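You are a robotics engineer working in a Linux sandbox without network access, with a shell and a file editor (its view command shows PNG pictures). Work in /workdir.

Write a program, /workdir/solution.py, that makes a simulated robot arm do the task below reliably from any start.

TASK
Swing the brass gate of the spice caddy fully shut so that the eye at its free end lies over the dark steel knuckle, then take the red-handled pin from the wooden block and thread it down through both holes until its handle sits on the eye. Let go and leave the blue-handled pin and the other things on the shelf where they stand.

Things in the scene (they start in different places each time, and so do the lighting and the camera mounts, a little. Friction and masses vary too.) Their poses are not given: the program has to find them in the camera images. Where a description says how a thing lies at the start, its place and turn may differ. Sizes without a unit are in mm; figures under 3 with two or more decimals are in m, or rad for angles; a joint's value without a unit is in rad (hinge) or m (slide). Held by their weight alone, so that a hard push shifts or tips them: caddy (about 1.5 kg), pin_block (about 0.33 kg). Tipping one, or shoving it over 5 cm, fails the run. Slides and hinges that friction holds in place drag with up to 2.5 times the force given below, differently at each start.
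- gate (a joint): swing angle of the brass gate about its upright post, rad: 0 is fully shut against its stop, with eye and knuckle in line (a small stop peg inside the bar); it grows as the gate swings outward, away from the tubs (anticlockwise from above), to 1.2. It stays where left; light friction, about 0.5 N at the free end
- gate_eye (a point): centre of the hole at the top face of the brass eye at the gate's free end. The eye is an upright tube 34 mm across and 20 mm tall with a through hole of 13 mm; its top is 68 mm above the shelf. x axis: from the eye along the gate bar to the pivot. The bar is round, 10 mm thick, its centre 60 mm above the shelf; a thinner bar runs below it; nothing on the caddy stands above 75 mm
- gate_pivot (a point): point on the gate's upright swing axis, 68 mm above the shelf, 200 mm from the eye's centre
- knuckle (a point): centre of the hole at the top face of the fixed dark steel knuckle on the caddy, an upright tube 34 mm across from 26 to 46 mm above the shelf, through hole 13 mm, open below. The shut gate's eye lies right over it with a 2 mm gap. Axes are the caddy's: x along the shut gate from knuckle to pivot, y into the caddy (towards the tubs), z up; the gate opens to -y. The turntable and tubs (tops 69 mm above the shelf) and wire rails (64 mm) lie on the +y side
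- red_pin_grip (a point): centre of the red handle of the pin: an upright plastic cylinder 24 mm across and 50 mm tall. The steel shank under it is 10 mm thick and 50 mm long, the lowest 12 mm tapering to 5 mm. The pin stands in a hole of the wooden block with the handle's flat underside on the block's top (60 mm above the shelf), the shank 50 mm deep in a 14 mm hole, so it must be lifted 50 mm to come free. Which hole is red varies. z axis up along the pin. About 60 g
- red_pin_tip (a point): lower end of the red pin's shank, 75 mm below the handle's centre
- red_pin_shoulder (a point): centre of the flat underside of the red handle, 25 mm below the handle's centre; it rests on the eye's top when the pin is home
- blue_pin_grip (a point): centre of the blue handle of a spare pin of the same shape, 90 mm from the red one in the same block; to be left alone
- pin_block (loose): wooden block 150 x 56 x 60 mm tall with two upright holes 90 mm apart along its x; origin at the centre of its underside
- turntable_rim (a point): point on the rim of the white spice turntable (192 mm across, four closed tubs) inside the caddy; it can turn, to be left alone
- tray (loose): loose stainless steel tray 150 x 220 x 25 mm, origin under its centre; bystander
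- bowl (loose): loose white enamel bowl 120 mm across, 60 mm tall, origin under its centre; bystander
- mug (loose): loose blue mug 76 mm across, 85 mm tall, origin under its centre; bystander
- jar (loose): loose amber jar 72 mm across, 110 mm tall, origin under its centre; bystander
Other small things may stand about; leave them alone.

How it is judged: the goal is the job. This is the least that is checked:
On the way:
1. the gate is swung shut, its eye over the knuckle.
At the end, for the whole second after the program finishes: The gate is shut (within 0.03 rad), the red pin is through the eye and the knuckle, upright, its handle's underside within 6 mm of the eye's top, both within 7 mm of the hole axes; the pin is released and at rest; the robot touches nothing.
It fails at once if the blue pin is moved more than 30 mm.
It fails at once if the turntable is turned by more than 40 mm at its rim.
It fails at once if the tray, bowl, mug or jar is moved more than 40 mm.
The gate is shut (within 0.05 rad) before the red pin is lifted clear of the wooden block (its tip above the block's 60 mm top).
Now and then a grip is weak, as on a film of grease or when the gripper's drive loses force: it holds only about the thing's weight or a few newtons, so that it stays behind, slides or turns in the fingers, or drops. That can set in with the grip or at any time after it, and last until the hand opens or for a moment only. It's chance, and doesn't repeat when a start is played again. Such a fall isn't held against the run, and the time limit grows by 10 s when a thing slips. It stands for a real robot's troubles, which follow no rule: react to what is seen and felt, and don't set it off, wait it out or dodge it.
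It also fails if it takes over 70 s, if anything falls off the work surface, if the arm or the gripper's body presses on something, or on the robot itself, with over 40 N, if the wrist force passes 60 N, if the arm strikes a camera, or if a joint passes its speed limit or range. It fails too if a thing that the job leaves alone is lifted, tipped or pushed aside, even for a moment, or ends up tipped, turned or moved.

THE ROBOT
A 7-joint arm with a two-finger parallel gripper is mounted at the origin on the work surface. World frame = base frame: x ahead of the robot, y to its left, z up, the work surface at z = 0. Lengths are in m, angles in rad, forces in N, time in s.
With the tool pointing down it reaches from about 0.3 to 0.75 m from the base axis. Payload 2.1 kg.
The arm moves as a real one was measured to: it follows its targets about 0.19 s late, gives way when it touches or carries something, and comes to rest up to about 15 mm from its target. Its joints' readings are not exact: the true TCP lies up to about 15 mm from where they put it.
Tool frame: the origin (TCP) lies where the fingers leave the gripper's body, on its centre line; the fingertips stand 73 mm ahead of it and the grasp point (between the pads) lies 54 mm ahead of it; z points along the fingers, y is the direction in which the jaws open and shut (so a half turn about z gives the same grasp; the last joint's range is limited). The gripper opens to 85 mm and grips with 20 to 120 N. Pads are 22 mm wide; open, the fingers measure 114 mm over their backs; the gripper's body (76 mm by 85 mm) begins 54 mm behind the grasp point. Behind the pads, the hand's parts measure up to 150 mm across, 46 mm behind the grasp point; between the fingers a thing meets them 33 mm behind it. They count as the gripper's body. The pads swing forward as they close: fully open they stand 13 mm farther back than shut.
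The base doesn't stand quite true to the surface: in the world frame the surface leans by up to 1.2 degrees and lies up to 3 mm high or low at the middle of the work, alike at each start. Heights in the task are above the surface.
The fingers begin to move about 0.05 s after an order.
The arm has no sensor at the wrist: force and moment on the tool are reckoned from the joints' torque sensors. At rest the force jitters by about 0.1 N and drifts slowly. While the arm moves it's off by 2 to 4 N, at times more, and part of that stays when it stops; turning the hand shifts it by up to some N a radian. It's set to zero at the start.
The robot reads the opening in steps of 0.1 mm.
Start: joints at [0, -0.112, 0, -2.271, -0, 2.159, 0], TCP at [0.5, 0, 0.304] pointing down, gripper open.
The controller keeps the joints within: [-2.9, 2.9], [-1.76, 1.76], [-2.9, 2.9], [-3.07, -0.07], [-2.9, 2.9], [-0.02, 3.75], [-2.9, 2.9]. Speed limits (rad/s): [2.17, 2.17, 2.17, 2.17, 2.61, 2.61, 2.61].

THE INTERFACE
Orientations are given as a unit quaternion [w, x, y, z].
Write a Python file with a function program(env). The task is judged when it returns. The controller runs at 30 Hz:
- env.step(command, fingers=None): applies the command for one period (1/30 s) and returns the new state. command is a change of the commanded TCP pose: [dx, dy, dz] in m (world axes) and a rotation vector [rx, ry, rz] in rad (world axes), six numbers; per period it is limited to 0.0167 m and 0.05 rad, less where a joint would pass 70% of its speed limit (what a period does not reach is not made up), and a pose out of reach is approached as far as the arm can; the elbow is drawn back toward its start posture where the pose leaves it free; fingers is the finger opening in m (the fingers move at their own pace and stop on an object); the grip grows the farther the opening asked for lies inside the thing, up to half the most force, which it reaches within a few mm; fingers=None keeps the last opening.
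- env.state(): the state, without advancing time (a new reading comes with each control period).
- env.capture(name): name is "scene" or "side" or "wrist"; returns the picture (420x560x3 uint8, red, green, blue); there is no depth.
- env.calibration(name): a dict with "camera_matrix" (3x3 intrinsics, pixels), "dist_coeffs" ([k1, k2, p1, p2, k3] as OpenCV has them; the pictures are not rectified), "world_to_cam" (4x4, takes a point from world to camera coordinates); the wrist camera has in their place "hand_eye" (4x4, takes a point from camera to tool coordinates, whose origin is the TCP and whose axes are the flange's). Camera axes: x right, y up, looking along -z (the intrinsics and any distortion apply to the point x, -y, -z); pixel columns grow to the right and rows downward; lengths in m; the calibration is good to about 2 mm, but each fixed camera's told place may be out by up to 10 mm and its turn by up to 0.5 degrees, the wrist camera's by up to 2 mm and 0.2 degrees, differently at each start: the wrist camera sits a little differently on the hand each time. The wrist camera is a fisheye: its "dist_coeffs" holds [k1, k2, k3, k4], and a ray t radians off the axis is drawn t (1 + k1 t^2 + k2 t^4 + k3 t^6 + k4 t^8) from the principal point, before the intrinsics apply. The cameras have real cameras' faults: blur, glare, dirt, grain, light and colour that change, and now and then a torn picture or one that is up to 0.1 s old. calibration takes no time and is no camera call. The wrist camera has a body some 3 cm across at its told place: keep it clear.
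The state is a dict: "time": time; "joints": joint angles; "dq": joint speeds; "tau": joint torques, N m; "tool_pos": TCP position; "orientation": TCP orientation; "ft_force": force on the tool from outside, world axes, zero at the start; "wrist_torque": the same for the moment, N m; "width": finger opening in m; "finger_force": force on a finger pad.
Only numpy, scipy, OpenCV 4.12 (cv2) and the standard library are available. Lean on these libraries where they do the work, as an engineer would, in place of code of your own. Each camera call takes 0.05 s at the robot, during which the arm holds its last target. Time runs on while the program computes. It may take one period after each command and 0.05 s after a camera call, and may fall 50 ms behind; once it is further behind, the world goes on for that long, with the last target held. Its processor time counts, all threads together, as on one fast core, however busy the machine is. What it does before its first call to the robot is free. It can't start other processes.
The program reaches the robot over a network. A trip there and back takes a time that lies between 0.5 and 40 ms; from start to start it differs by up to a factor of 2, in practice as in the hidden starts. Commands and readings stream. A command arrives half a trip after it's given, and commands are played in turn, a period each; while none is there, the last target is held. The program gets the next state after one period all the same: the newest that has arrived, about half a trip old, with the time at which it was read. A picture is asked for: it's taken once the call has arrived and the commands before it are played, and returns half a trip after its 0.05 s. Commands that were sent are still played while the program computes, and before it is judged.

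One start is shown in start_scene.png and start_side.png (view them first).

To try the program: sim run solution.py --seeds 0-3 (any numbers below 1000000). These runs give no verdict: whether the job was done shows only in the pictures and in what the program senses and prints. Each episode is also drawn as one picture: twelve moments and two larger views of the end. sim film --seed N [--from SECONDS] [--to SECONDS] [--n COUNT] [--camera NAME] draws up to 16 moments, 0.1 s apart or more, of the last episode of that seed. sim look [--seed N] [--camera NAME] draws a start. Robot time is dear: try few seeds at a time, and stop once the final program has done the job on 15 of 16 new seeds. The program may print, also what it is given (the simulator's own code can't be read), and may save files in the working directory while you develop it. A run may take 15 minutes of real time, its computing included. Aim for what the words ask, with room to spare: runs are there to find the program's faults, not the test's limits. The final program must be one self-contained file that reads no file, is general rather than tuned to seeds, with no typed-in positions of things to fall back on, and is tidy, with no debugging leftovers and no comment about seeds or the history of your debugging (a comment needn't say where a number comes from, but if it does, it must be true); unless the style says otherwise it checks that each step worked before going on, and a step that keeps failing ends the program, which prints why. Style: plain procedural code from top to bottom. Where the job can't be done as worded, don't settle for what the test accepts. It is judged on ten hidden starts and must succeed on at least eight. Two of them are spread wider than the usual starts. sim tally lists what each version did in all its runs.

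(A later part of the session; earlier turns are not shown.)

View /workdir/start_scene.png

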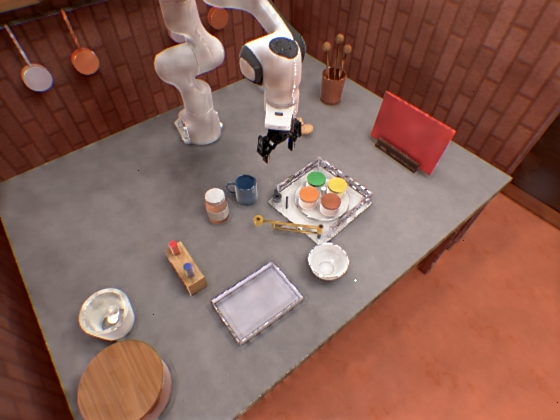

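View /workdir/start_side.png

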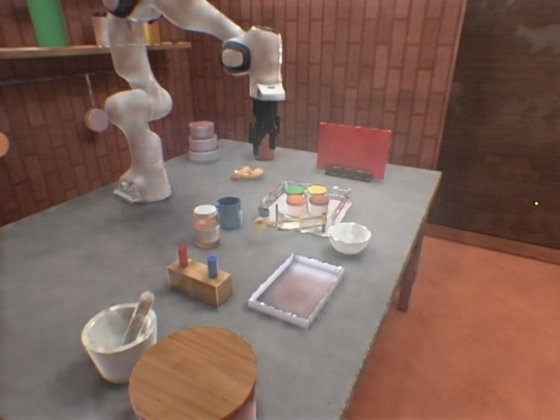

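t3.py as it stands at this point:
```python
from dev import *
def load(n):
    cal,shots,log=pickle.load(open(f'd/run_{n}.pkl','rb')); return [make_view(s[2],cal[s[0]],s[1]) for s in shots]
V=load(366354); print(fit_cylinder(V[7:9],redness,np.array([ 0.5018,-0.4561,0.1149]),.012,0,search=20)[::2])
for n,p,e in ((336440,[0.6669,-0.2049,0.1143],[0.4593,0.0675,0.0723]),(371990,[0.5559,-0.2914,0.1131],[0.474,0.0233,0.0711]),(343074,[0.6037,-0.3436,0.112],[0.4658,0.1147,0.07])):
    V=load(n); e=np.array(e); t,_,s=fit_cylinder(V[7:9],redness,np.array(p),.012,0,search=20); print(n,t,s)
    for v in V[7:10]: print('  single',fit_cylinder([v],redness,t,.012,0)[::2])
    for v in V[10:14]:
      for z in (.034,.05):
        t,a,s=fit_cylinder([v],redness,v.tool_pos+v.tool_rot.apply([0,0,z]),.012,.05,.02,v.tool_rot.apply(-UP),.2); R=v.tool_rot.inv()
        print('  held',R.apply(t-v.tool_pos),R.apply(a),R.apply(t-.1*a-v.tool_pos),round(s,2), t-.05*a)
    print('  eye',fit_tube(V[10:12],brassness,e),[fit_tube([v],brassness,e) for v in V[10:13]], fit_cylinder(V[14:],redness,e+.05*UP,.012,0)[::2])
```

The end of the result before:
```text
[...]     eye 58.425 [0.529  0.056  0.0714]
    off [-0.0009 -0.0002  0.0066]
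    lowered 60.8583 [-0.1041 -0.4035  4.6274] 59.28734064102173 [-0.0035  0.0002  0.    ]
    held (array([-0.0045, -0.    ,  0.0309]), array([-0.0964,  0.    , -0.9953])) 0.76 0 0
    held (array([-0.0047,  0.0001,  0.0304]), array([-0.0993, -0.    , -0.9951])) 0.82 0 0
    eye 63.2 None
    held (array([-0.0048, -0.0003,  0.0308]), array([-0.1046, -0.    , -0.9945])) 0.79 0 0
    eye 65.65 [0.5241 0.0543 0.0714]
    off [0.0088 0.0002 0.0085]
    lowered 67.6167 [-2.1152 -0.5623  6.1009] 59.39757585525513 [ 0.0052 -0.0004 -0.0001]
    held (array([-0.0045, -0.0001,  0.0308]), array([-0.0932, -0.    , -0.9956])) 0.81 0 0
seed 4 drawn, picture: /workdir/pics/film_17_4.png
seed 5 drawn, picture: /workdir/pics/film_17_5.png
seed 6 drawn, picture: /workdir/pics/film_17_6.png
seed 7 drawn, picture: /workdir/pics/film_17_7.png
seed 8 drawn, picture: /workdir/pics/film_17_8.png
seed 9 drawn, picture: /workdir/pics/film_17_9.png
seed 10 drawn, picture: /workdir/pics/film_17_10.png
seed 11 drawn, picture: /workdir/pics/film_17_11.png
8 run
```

```bash
cd /workdir; cat > crops.py <<'E'
import sys,pickle,cv2,numpy as np
rows=[]
for n in sys.argv[1:]:
    cal,shots,log=pickle.load(open(f'd/run_{n}.pkl','rb')); T=[]
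    for i,s in enumerate(shots):
        if .015<s[1]['width']<.03 and s[0]=='wrist':
            im=cv2.resize(s[2][190:310,245:315,::-1],None,fx=4,fy=4,interpolation=cv2.INTER_CUBIC)
            cv2.putText(im,'%d %.1f'%(i,s[1]['time']),(5,20),0,.7,(0,255,0),2); T.append(im)
    T=(T+[T[0]*0]*7)[:7]; rows.append(np.hstack(T))
cv2.imwrite('m2.png',np.vstack(rows))
E
python crops.py 369887 368230 370652 297984
cat > lg.py <<'E'
from dev import *
import sys
cal,shots,log=pickle.load(open(f'd/run_{sys.argv[1]}.pkl','rb'))
for a,s,st in log[::int(sys.argv[4])]:
    if float(sys.argv[2])<st['time']<float(sys.argv[3]): print(round(st['time'],2),a,(st['tool_pos']-a).round(4)*1000,(s-a).round(4)*1000,(tool_pose(st)[1].apply(UP)[:2]*57).round(1),st['ft_force'].round(1),round(st['finger_force'],1),round(st['width'],4))
E
python lg.py 297984 32.5 39 5; python lg.py 369887 28.2 31 3; python lg.py 347725 36.8 39 3
```

View /workdir/m2.png

```text
32.57 [0.5176 0.0373 0.2698] [-1.3 -1.3 -0.4] [-4.5  0.1  0.4] [-1.8 -0.3] [ 1.8  1.4 -2. ] 58.8 0.0227
32.73 [0.5176 0.0373 0.2698] [-1.2 -3.  -0.4] [-4.5  0.1  0.4] [-1.7 -0.3] [ 1.2  1.7 -0.3] 58.8 0.0227
32.9 [0.5176 0.0373 0.2698] [-1.2 -3.  -0.4] [-4.5  0.1  0.4] [-1.8 -0.3] [ 0.6  1.4 -0.2] 58.8 0.0227
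33.07 [0.5176 0.0373 0.2698] [-1.2 -2.7 -0.4] [-4.5  0.1  0.4] [-1.7 -0.3] [ 0.8  1.1 -0.5] 58.8 0.0227
33.46 [0.5176 0.0373 0.2698] [-1.2 -2.7 -0.4] [-4.5  0.1  0.4] [-1.7 -0.3] [ 1.1  1.3 -0.7] 58.8 0.0227
33.62 [0.5164 0.0372 0.2665] [ 0.2 -2.4  2.9] [-3.9  1.4  0.3] [-1.7 -0.2] [ 0.9  0.8 -0.9] 58.8 0.0227
33.79 [0.5134 0.037  0.2581] [ 4.  -1.6  9.8] [-3.8  2.6  0.3] [-1.2 -0.2] [2.2 0.8 1.6] 58.8 0.0227
33.96 [0.5094 0.0366 0.2469] [ 6.3 -0.3 14.1] [-4.2  3.3  0.4] [-0.5 -0.2] [1.8 0.1 0.7] 58.8 0.0227
34.12 [0.5051 0.0363 0.235 ] [ 6.   0.7 15.4] [-4.6  3.4  0.5] [-0.1 -0.1] [ 2.8  0.7 -0.1] 58.8 0.0227
34.29 [0.5014 0.036  0.2246] [ 3.9  0.8 14.5] [-4.6  3.2  0.5] [ 0.1 -0.1] [1.5 1.3 0.4] 58.8 0.0227
34.46 [0.4991 0.0358 0.218 ] [ 0.9  0.3 11.3] [-3.6  3.1  0.2] [ 0.2 -0.1] [ 0.8  1.6 -2.1] 58.8 0.0227
34.62 [0.4986 0.0358 0.2168] [-1.8 -0.2  5.2] [-2.1  3.2 -0.3] [ 0.2 -0. ] [1.7 1.2 1. ] 58.8 0.0227
34.79 [0.4986 0.0358 0.2168] [-2.  -0.4  1.9] [-0.6  3.4 -0.9] [ 0.1 -0. ] [ 1.3  0.9 -1. ] 58.8 0.0227
34.96 [0.4986 0.0358 0.2168] [-1.8 -0.4  1. ] [ 0.3  3.6 -1.6] [0.1 0. ] [ 1.5  0.5 -1. ] 58.8 0.0227
35.12 [0.4986 0.0358 0.2168] [-1.6 -0.2  0.5] [ 1.2  3.8 -2. ] [0.2 0. ] [ 1.4  0.8 -0.2] 58.8 0.0227
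35.29 [0.4986 0.0358 0.2168] [-1.6  0.  -0.2] [ 2.   3.8 -2.1] [0.1 0. ] [ 1.4  0.2 -0.1] 58.8 0.0227
35.46 [0.4986 0.0358 0.2168] [-1.5  0.  -0.7] [ 2.7  3.8 -1.9] [0.1 0. ] [ 1.3  0.4 -0.7] 58.8 0.0227
35.62 [0.4986 0.0358 0.2168] [-1.5 -0.  -0.9] [ 3.5  3.8 -1.5] [0.1 0. ] [ 0.7  0.4 -0.7] 58.8 0.0227
35.79 [0.4986 0.0358 0.2168] [-0.9 -0.  -0.5] [ 4.   3.8 -1.2] [0.2 0. ] [ 0.5  1.2 -0.5] 58.8 0.0227
35.96 [0.4986 0.0358 0.2168] [-0.1  0.  -0.1] [ 4.   3.8 -1.2] [0.2 0. ] [ 0.1  1.4 -0.2] 58.8 0.0227
36.12 [0.4986 0.0358 0.2168] [ 0.2  0.  -0.1] [ 4.   3.8 -1.2] [0.2 0. ] [ 0.8  1.9 -0.5] 58.8 0.0227
36.29 [0.4986 0.0358 0.2168] [ 0.2  0.  -0.2] [ 4.   3.8 -1.2] [0.2 0. ] [ 0.9  1.9 -0.6] 58.8 0.0227
36.46 [0.4986 0.0358 0.2168] [ 0.2  0.  -0.2] [ 4.   3.8 -1.2] [0.2 0. ] [ 0.9  1.8 -0.7] 58.8 0.0227
36.62 [0.4986 0.0358 0.2168] [ 0.2  0.  -0.2] [ 4.   3.8 -1.2] [0.2 0. ] [ 1.   1.8 -0.6] 58.8 0.0227
37.02 [0.4986 0.0358 0.2168] [ 0.2  0.1 -0.2] [ 4.   3.8 -1.2] [0.2 0. ] [ 1.1  1.9 -0.6] 58.8 0.0227
37.18 [0.4982 0.0366 0.215 ] [ 0.6 -0.7  1.5] [ 3.9  3.8 -1.1] [0.2 0. ] [ 1.2  1.9 -0.9] 58.8 0.0227
37.35 [0.4976 0.0375 0.2128] [ 1.  -1.3  3.1] [ 3.8  3.7 -1.1] [0.2 0. ] [ 1.1  2.1 -1.2] 58.8 0.0227
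37.52 [0.4976 0.0376 0.2127] [ 0.7 -0.3  1.4] [ 3.7  3.7 -1.1] [0. 0.] [ 1.6  1.1 -0.6] 58.8 0.0227
37.68 [0.4976 0.0376 0.2127] [0.7 0.1 0.3] [ 3.4  3.5 -1.2] [-0.1  0. ] [ 1.7  1.5 -1.1] 58.8 0.0227
37.85 [0.4976 0.0376 0.2094] [ 0.8 -0.1  3.5] [ 3.1  3.5 -1.3] [-0.  0.] [ 1.9  0.8 -1.7] 58.8 0.0227
38.02 [0.4976 0.0376 0.2052] [ 1.5 -0.1  6.6] [ 2.5  3.6 -1.3] [0.1 0. ] [ 0.9  0.5 -1. ] 58.8 0.0227
38.18 [0.4976 0.0376 0.2011] [2.3 0.1 7.3] [ 1.6  3.6 -1.3] [0.1 0. ] [ 1.2 -0.8  0. ] 58.8 0.0227
38.35 [0.4976 0.0376 0.1969] [2.8 0.3 7. ] [ 0.3  3.5 -1.3] [0.1 0.1] [ 1.2 -0.1  3.6] 58.9 0.0227
38.52 [0.4976 0.0376 0.197 ] [3.3 0.4 6.7] [-0.2  3.4 -1.3] [0.2 0.1] [ 1.2 -0.1  6. ] 59.1 0.0227
38.68 [0.4976 0.0376 0.2027] [3.7 0.5 1.1] [-0.2  3.4 -1.3] [0.3 0.1] [1.1 0.  6.4] 59.2 0.0227
38.85 [0.4976 0.0376 0.2036] [3.8 0.5 0.5] [-0.2  3.4 -1.3] [0.3 0.1] [1.  0.6 3.2] 59.1 0.0227
28.29 [ 0.335  -0.3836  0.1556] [ 1.3 -1.5 -0.5] [-0.3 -2.7 -2.9] [-0.1  0. ] [ 0.5 -1.9  2. ] 58.6 0.0227
28.39 [ 0.335  -0.3836  0.1564] [ 1.3 -1.6 -1.2] [-0.6 -2.4 -2.9] [-0.1  0. ] [ 0.7 -1.9  2. ] 58.7 0.0227
28.49 [ 0.335  -0.3836  0.1597] [ 1.3 -1.5 -4.5] [-1.  -1.9 -2.8] [-0.1  0. ] [ 0.6 -2.   1.8] 2.1 0.0239
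28.59 [ 0.335  -0.3836  0.1647] [ 1.3 -1.6 -9.6] [-1.4 -1.4 -2.8] [-0.1  0. ] [ 0.7 -1.8  1.5] 1.4 0.0239
28.69 [ 0.335  -0.3836  0.1706] [  1.3  -1.6 -15.3] [-1.8 -1.  -2.8] [-0.1  0. ] [ 0.5 -1.6  1.2] 1.4 0.0239
28.79 [ 0.335  -0.3836  0.1764] [  1.8  -2.  -19.4] [-2.2 -0.4 -2.8] [ 0.  -0.1] [ 0.  -0.1 -0.7] 1.4 0.0239
28.89 [ 0.335  -0.3836  0.181 ] [  2.8  -2.9 -20. ] [-2.8  0.2 -2.8] [ 0.4 -0.4] [-0.4 -0.1 -0.2] 1.4 0.0239
28.99 [ 0.335  -0.3836  0.1835] [  3.9  -3.4 -17.3] [-3.7  1.2 -2.8] [ 0.7 -0.7] [-0.6 -1.2 -0.6] 0.6 0.0239
29.09 [ 0.335  -0.3836  0.1836] [  4.3  -3.3 -12.1] [-4.1  1.5 -2.8] [ 0.8 -0.9] [ 1.7 -0.3 -0.8] 1.0 0.0239
29.19 [ 0.335  -0.3836  0.1836] [ 3.6 -3.2 -8. ] [-4.1  1.5 -2.8] [ 0.8 -0.9] [ 0.5 -0.1 -0.4] 1.4 0.0239
29.29 [ 0.335  -0.3836  0.1836] [ 3.3 -3.2 -5.8] [-4.1  1.5 -2.8] [ 0.8 -0.9] [-0.5 -1.  -0.1] 1.4 0.0239
29.39 [ 0.335  -0.3836  0.1836] [ 3.3 -3.2 -5.4] [-4.1  1.5 -2.8] [ 0.8 -0.8] [ 0.3 -1.2 -0.2] 1.4 0.0239
29.81 [ 0.335  -0.3836  0.1835] [ 3.3 -3.1 -5.3] [-4.5  1.8 -2.4] [ 0.8 -0.8] [ 0.2 -1.1 -0.3] 1.4 0.0239
29.91 [ 0.335  -0.3836  0.1819] [ 3.3 -3.1 -3.7] [-5.5  2.8 -1.6] [ 0.8 -0.8] [ 0.4 -1.3 -0.3] 1.4 0.0239
30.01 [ 0.335  -0.3836  0.1787] [ 2.9 -2.8 -0.7] [-6.4  3.7 -1.5] [ 0.7 -0.7] [ 0.4 -0.8  0.5] 1.5 0.0239
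30.11 [ 0.335  -0.3836  0.1744] [ 2.1 -2.3  3.1] [-7.2  4.5 -1.5] [ 0.6 -0.6] [-0.5 -0.7  0.7] 1.5 0.0239
30.21 [ 0.335  -0.3836  0.1696] [ 0.9 -1.3  6.5] [-7.7  5.1 -1.5] [ 0.5 -0.4] [ 0.3 -0.9  2. ] 1.6 0.0239
30.31 [ 0.335  -0.3836  0.1649] [-0.9  0.4  9.2] [-7.8  5.3 -1.4] [ 0.3 -0.2] [-0.5 -2.5  0.5] 1.7 0.0239
30.41 [ 0.335  -0.3836  0.1606] [-2.7  2.4 10.9] [-7.4  5.  -1.4] [0.1 0.1] [ 1.1 -1.   0.9] 1.7 0.0239
30.51 [ 0.335  -0.3836  0.1574] [-4.1  3.7 11.1] [-6.4  4.1 -1.4] [-0.2  0.3] [-0.3 -0.3  1.6] 1.4 0.0242
30.61 [ 0.335  -0.3836  0.1558] [-5.1  4.5  9.2] [-5.2  2.9 -1.4] [-0.5  0.6] [-0.6 -2.3  1.4] 1.6 0.0243
30.71 [ 0.335  -0.3836  0.1556] [-5.9  5.   5.9] [-4.8  2.5 -1.4] [-0.8  0.8] [-0.5 -0.5  0.6] 1.3 0.0245
30.81 [ 0.335  -0.3836  0.1556] [-5.9  5.3  3.2] [-4.8  2.5 -1.4] [-0.8  0.9] [-0.8 -1.4  0.1] 0.0 0.0353
30.91 [ 0.335  -0.3836  0.1556] [-5.6  5.9  1.7] [-4.8  2.5 -1.4] [-0.9  1. ] [ 0.8 -1.2  0. ] 0.0 0.0503
37.08 [ 0.5381 -0.2738  0.1828] [ 4.4 -2.1 -6.7] [-0.8  0.8 -2.5] [ 0.9 -0.6] [-0.1 -0.2  0.2] 4.6 0.0238
37.18 [ 0.5381 -0.2738  0.1845] [ 4.4 -2.1 -8.4] [-2.   1.4 -1.5] [ 0.9 -0.6] [-0.4 -0.   0. ] 59.4 0.0227
37.28 [ 0.5381 -0.2738  0.1893] [  4.2  -1.9 -13.1] [-3.2  2.  -1.4] [ 0.9 -0.6] [-0.8  0.  -0. ] 59.4 0.0227
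37.38 [ 0.5381 -0.2738  0.1965] [  3.2  -1.4 -19.4] [-4.4  2.5 -1.4] [ 0.6 -0.4] [ 0.7  1.3 -1.4] 59.5 0.0227
37.48 [ 0.5381 -0.2738  0.2056] [  1.9  -0.7 -25.2] [-5.2  2.9 -1.4] [ 0.4 -0.3] [-0.1 -0.2 -1.8] 59.5 0.0227
37.58 [ 0.5381 -0.2738  0.2159] [  1.2  -0.3 -28.9] [-5.7  3.  -1.4] [ 0.3 -0.2] [-0.7 -0.5 -2.6] 59.5 0.0227
37.68 [ 0.5381 -0.2738  0.227 ] [  0.6  -0.1 -30.6] [-5.9  3.1 -1.4] [ 0.1 -0.2] [-0.7 -0.2 -2.2] 59.5 0.0227
37.78 [ 0.5381 -0.2738  0.2381] [ -0.5   0.2 -30.8] [-5.9  3.1 -1.4] [-0.1 -0.1] [-1.2  1.3 -0.6] 59.5 0.0227
37.88 [ 0.5381 -0.2738  0.2487] [ -1.1   0.3 -29.7] [-5.9  3.1 -1.4] [-0.1 -0.1] [ 0.   0.9 -1.1] 59.5 0.0227
37.98 [ 0.5381 -0.2738  0.2583] [ -1.5   0.5 -27.4] [-5.9  3.1 -1.4] [-0.1 -0.1] [-1.5  1.2 -2.4] 59.5 0.0227
38.08 [ 0.5381 -0.2738  0.2662] [ -1.6   0.6 -24.2] [-5.6  3.  -1.4] [-0.1 -0.1] [-0.7 -0.6 -2.9] 59.5 0.0227
38.18 [ 0.5381 -0.2738  0.2718] [ -1.8   0.6 -19.9] [-5.1  2.8 -1.4] [-0.1 -0.1] [-0.1 -0.5 -1.5] 59.5 0.0227
38.28 [ 0.5381 -0.2738  0.2746] [ -1.7   0.5 -14.5] [-4.6  2.6 -1.4] [-0.  -0.1] [-1.7  1.  -2. ] 59.5 0.0227
38.38 [ 0.5381 -0.2722  0.2748] [-1.5 -1.1 -8.8] [-4.1  2.4 -1.3] [ 0.1 -0.1] [-0.9  0.2  0. ] 59.5 0.0227
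38.48 [ 0.5383 -0.2645  0.2747] [-1.3 -8.9 -5.8] [-3.7  2.  -0.7] [ 0.1 -0.1] [-1.2 -0.4 -1.7] 59.5 0.0227
38.58 [ 0.5385 -0.2511  0.2745] [ -1.1 -21.3  -5.2] [-3.3  2.   0.5] [ 0.1 -0.1] [-1.7 -0.5 -1.6] 59.5 0.0227
38.68 [ 0.5387 -0.2328  0.2743] [  0.5 -34.9  -4.9] [-3.3  2.   0.9] [0. 0.] [-0.9 -2.6 -2.9] 59.5 0.0227
38.78 [ 0.539  -0.2103  0.274 ] [  3.4 -46.9  -4.3] [-3.3  2.   0.9] [-0.   0.2] [-0.2 -2.3 -1.2] 59.5 0.0227
38.88 [ 0.5394 -0.1844  0.2736] [  6. -55.  -4.] [-3.3  2.   0.9] [-0.1  0.4] [ 0.3 -0.9 -0.6] 59.6 0.0227
38.98 [ 0.5398 -0.1561  0.2732] [  7.6 -59.4  -3.8] [-3.3  2.   0.9] [-0.4  0.7] [-0.8  0.7 -1.3] 59.6 0.0227
```

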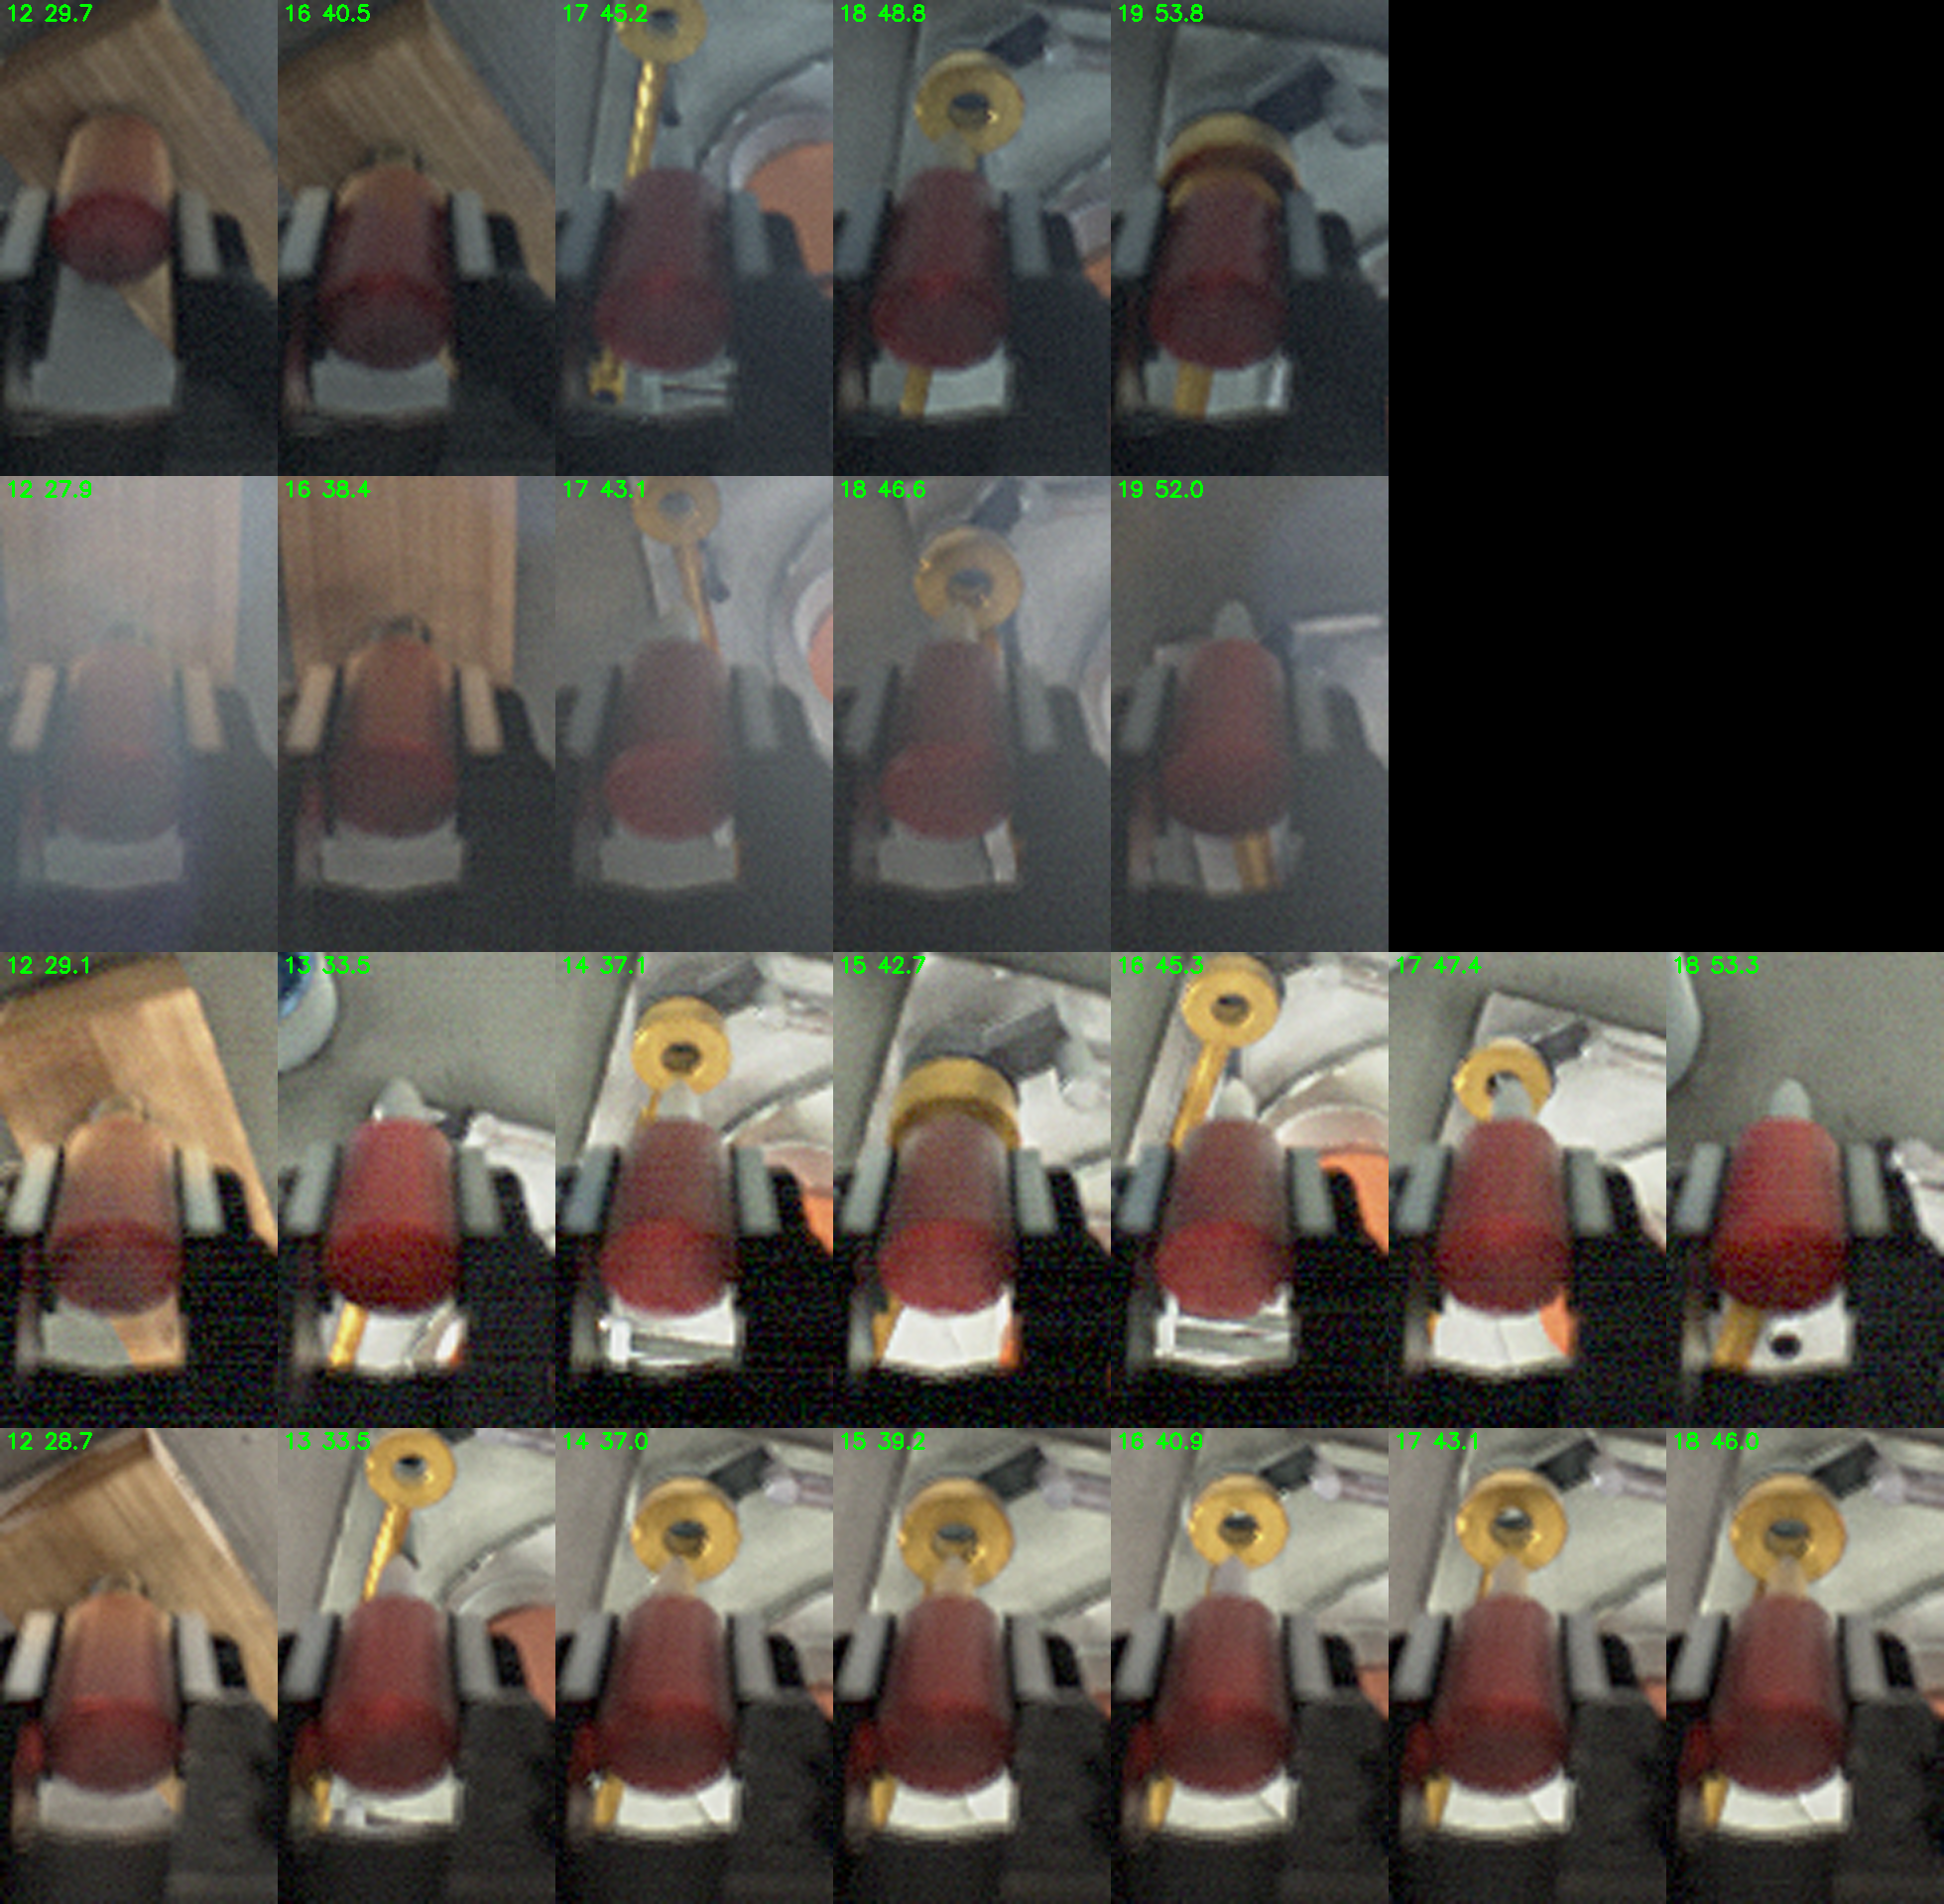

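```bash
cd /workdir; cat > t5.py <<'E'
from dev import *
import glob
DH=[(0,.333,0),(0,0,-1),(0,.316,1),(.0825,0,1),(-.0825,.384,-1),(0,0,1),(.088,0,1)]
def fk(q):
    T=np.eye(4); F=[]
    for (a,d,al),t in zip(DH,q):
        ca,sa=1-abs(al),al; c,s=np.cos(t),np.sin(t)
        T=T@np.array([[c,-s,0,a],[s*ca,c*ca,-sa,-d*sa],[s*sa,c*sa,ca,d*ca],[0,0,0,1]]); F.append(T)
    return np.array(F)
A=[];B=[];D=[];Q=[];TA=[]
for f in glob.glob('d/run*'):
    cal,shots,log=pickle.load(open(f,'rb'))
    for a,s,st in log[:1]+log[700:701]:
        T=fk(st['joints'])[-1]; 
    print(T[:3,:3].T@(st['tool_pos']-T[:3,3]),(Rotation.from_matrix(T[:3,:3]).inv()*tool_pose(st)[1]).as_rotvec())
    for a,s,st in log:
        F=fk(st['joints']); J=np.cross(F[:,:3,2],st['tool_pos']-F[:,:3,3]).T; dq=st['dq']
        if np.abs(dq[[1,3,5]]).min()>.01 and np.abs(dq).max()<.25 and np.abs(dq[[0,2]]).min()>.004:
            A.append(np.c_[J*np.tanh(dq/.004),J*dq]); B.append(s-st['tool_pos'])
x=np.linalg.lstsq(np.vstack(A),np.concatenate(B),rcond=1e-4)[0]; print(len(A),x[:7],x[7:],np.std(np.vstack(A)@x-np.concatenate(B)))
for f in glob.glob('d/probe*')[:1]:
    cal,shots,log=pickle.load(open(f,'rb'))
    for s,st in log[::5]:
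        F=fk(st['joints']); J=np.r_[np.cross(F[:,:3,2],st['tool_pos']-F[:,:3,3]).T,F[:,:3,2].T]
        e=np.r_[s-st['tool_pos'],(hand_down(0)*tool_pose(st)[1].inv()).as_rotvec()]
        print((np.linalg.pinv(J)@e*1000).round(1),(st['dq']*1000).round())
E
python t5.py
```

```text
[ 0.     -0.      0.2078] [ 0.  0. -0.]
[ 0.     -0.      0.2078] [ 0.  0. -0.]
[ 0.     -0.      0.2078] [0. 0. 0.]
[ 0.     -0.      0.2078] [0. 0. 0.]
[ 0.     -0.      0.2078] [0. 0. 0.]
[-0.     -0.      0.2078] [0. 0. 0.]
[ 0.     -0.      0.2078] [ 0. -0.  0.]
[ 0.     -0.      0.2078] [0. 0. 0.]
[-0.     -0.      0.2078] [0. 0. 0.]
[ 0.     -0.      0.2078] [0. 0. 0.]
[ 0.     -0.      0.2078] [0. 0. 0.]
[ 0.     -0.      0.2078] [0. 0. 0.]
944 [ 0.0043  0.0025 -0.0033  0.0039  0.0143 -0.0004  0.    ] [ 0.0949  0.2227  0.2812  0.2121 -0.1573  0.2427 -0.    ] 0.0056327372902801745
[-0.4  0.8 -0.5 -0.4 -0.1 -0.5 -0.9] [-1.  1.  1. -0.  1. -0.  0.]
[-13.8  13.2 -16.8  12.7  -2.2  -1.3 -29.4] [-6. -0. -2.  1. -2. -0.  1.]
[-35.1  39.6 -43.1  40.2  -6.2  -3.4 -80.1] [ -82.   26. -107.   46.   -1.    1. -166.]
[ -46.9   70.9  -56.9   72.    -6.8   -8.5 -109.3] [-202.  149. -212.  180.   -0.    2. -391.]
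[ -48.4   96.1  -55.9  101.4    0.7  -18.6 -117.3] [-264.  278. -229.  313.   -1.   -1. -481.]
[ -44.8  108.2  -45.8  121.3   15.   -33.6 -111.8] [-276.  363. -186.  408.    1.   -1. -467.]
[-37.6 101.3 -29.8 121.9  29.6 -49.5 -94.1] [-263.  385. -117.  447.   -2.  -35. -385.]
[-23.8  70.6 -11.3  91.2  32.9 -49.5 -61.5] [-215.  327.  -39.  399.   34.  -87. -271.]
[ -7.5  29.3   2.   42.9  25.4 -40.1 -27.8] [ -94.  181.    0.  212.   17.  -51. -101.]
[ -4.4  12.2   4.1  23.3  23.8 -35.2 -21. ] [  1.  40.  15.  50.   1. -18.   0.]
[ -6.2  10.2   2.2  19.9  23.  -33.2 -20.5] [-25.  -1.  44.  10.  -1.  -8.   1.]
[ -6.4  10.    1.5  18.9  21.5 -32.4 -19.4] [-44.   0.  45.   2.   0.  -2.  -1.]
[ -5.8   9.9   1.5  18.8  19.8 -32.4 -18.1] [-47.  -1.  45.   1.   3.  -1.  -0.]
[ -5.3   9.8   1.5  18.8  18.2 -32.4 -17.1] [-40.  -1.  42.  -0.  -0.   0.  -1.]
[  3.    8.4   6.3  15.2  14.5 -30.3  -2. ] [-8. -0.  9.  1. -0. -0. -1.]
[ 27.3   4.9  21.1   4.2   8.2 -22.8  46.6] [  1.   0. 104.  -1.   1.  -0.   4.]
[ 50.    4.3  33.5  -5.2  -1.5 -12.9  95.6] [ 86.  13. 205.  -0.  -1.  -0. 264.]
[ 59.2  12.3  37.5  -0.2  -9.1  -5.2 115.2] [240.  37. 207.   0.   1.  -0. 427.]
[ 56.2  28.2  33.   20.9 -14.8  -2.5 112.4] [289.  57. 190.   9.  -0.  -1. 467.]
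[ 45.3  40.5  22.7  39.9 -20.1  -3.8  94.1] [266. 104. 142.  90.  -0.   1. 408.]
[ 26.6  36.7   8.3  39.2 -21.5  -6.9  61.1] [197. 121.  79. 124. -17.   1. 287.]
[  7.   20.6  -3.6  23.9 -17.5  -8.4  27.1] [ 89.  76.   3.  78. -11.   2. 105.]
[  4.2  13.   -5.   16.3 -16.5  -8.6  20.7] [ 0. 22. -9. 23. -1. -0. -1.]
[  4.7  11.9  -4.4  14.5 -16.3  -8.5  20.7] [ 0.  1. -5.  6.  1.  2.  1.]
[  5.   11.9  -4.2  14.  -16.3  -8.6  20.6] [-0.  1. -3.  2. -0. -1.  0.]
[  5.3  11.9  -3.9  14.  -16.1  -8.6  20.6] [ 0. -0. -4. -1.  0.  0. -1.]
[  5.6  11.9  -3.6  14.  -16.1  -8.6  20.5] [-1. -0. -5. -0. -0.  0. -1.]
[ 13.5  11.2   1.1  12.9 -17.2  -8.   32.8] [-0. -1. -1. -1. -1.  0. -0.]
[ 35.7   9.2  13.6   9.9 -21.   -6.6  69.3] [83.  0. -1.  2. -0.  1. 91.]
[ 51.3  11.   22.2  12.  -24.6  -6.8  94.3] [211.  -0.  53.   2.  -0.   1. 259.]
[ 50.8  18.7  20.4  22.7 -27.2 -10.6  95. ] [261.  21.  99.  29. -26.  -1. 351.]
[ 36.7  24.4  11.6  30.8 -25.  -15.9  73.3] [240.  44.  72.  61. -32.  -1. 313.]
[ 14.1  20.3  -0.9  26.4 -19.5 -18.4  36.8] [153.  46.  15.  54. -17.   0. 171.]
[  4.9  15.1  -5.5  20.6 -16.8 -18.8  21.5] [ 8. 20.  0. 20.  1.  1. 15.]
[  5.8  13.2  -4.6  18.7 -16.5 -18.8  21. ] [ -1.   5. -17.   7.   1.   0.  -1.]
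[  6.6  13.   -3.6  18.2 -16.1 -18.8  20.8] [-0. -1. -6. -0. -1. -0.  0.]
[  7.1  12.9  -3.1  18.1 -15.9 -18.8  20.7] [  5.   1. -10.   1.  -1.  -0.  -2.]
[  7.1  12.9  -2.7  18.1 -15.1 -18.8  20.2] [ 18.  -1. -21.  -1.   0.  -1.   2.]
[  5.6  11.5  -2.8  12.5 -12.8 -14.6  17.6] [ 2. -1. -4. -2.  0.  1.  1.]
[ -1.6  -1.   -6.  -39.7 -10.4  25.7   6.1] [  5.  13. -21.  -1.  -1.  -2.  -2.]
[ -10.1  -20.3   -8.3 -108.2   -6.8   85.8  -12.4] [   0.   -1.  -67. -198.   -1.  126.   -0.]
[ -14.8  -29.4   -7.9 -127.6   -2.9  101.4  -28.5] [   1.    1.  -96. -398.   -0.  373.  -60.]
[-12.8 -28.8  -5.2 -97.6  -0.2  76.5 -28. ] [ -39.   -0.  -63. -383.    1.  358.  -89.]
[ -5.1 -26.1  -0.4 -48.3   0.3  34.2 -17.1] [ -33.    2.  -27. -200.   -0.  174.  -56.]
[ -2.5 -25.9   1.2 -32.7   0.5  21.5 -13.1] [  0.  -1.   2. -11.   1.  11.  -5.]
[ -2.5 -24.2   1.1 -32.6   0.5  21.2 -12.9] [  0. -15.   1.  -1.   0.   0.  -1.]
[ -2.5 -22.4   1.1 -32.5   0.6  21.2 -12.8] [ 0. -5.  1. -1. -1.  0.  1.]
[ -2.5 -22.1   1.1 -32.5   0.6  21.2 -12.7] [ 0.  1.  1.  2. -0.  0. -1.]
[ -2.5 -22.1   1.1 -32.5   0.6  21.2 -12.6] [ 0. -0.  0. -1. -1. -1. -1.]
[ -0.1 -21.5   2.3 -31.7   0.2  20.9  -8.6] [-0.  1. -0. -0. -1.  1. -0.]
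[  3.8 -20.6   4.3 -30.3  -0.5  20.5  -2.3] [ 4. -2.  1.  0.  1. -0.  0.]
[  6.3 -19.5   5.  -28.7  -0.6  20.    3.8] [28. -1. -1. -1. -2.  1. -1.]
[  7.  -18.4   4.4 -27.1  -0.4  19.4   9.6] [37.  1. -1.  2.  1. -0. -0.]
[  3.  -18.6   1.4 -27.3   0.6  19.5   7.8] [33.  2.  1.  1. -2. -1. -2.]
[ -2.2 -19.7  -1.6 -29.    1.6  20.1   1.2] [ 2.  0. -5.  1.  0.  1. -0.]
[ -5.4 -20.8  -2.8 -30.6   2.6  20.6  -5.3] [  0.   1. -21.   1.   1.  -2.   1.]
[ -7.2 -21.8  -2.4 -32.1   3.9  21.  -12.2] [ -0.  -0. -33.  -1.  -0.  -2.   1.]
[ -6.5 -16.7  -0.7 -24.4   4.8  18.6 -15.6] [ -9.  -0. -22.   1.  -0.   1.   1.]
[ -5.   -7.5   0.9 -10.8   4.9  14.1 -16. ] [-4. -1. -4.  0.  0.  1. -2.]
[ -5.    1.8   1.    3.    5.    9.6 -16.5] [ 0.  1.  1. -0. -2.  2. -1.]
[ -5.3  11.    0.8  14.8   5.1   5.1 -17. ] [ 0. -0. -2. 23. -0.  0. -3.]
[ -5.    9.1   1.1   7.1   5.2   6.1 -16.4] [-0.  1. -3. 34.  1.  3. -4.]
[ -4.4  -0.1   1.5  -8.9   5.3  10.5 -15.5] [-1. -1.  0. -0.  1. -1.  0.]
[ -4.1  -9.4   1.7 -22.6   5.3  15.  -14.9] [-2. -0. -1. -1.  1.  0. -1.]
[ -3.7 -18.6   1.9 -35.5   5.2  19.4 -14.2] [ -0.  -0.   1. -15.   0.  -1.  -1.]
[ -3.5 -25.5   2.  -35.3   5.3  16.6 -14. ] [  0.   1.  -1. -30.   0.  -1.  -1.]
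[ -3.6 -30.5   2.  -30.5   5.4   8.9 -14.1] [ 0. -9. -1.  1. -1. -1.  1.]
[ -3.5 -31.8   2.  -28.1   5.5   1.  -14.2] [ -0. -35.   1.  -0.  -0.   0.   0.]
[ -3.5 -30.7   2.  -25.4   5.8  -6.8 -14.4] [ -0. -39.  -1.  -1.  -1.   0.   0.]
[ -3.4 -23.8   2.  -25.8   5.7  -5.5 -14.4] [ -1. -32.   0.   0.  -1.  -1.   0.]
[ -3.4 -15.8   1.9 -28.2   5.7   2.3 -14.4] [-0. -0. -1. -9. -2.  1.  1.]
[ -3.4 -10.6   1.9 -26.8   5.6  10.1 -14.2] [  1.  -0.   0. -31.   1.   0.   0.]
[ -3.4  -5.2   1.8 -24.1   5.5  17.9 -14.1] [ -1.   0.   1. -31.  -1.  -0.   0.]
```

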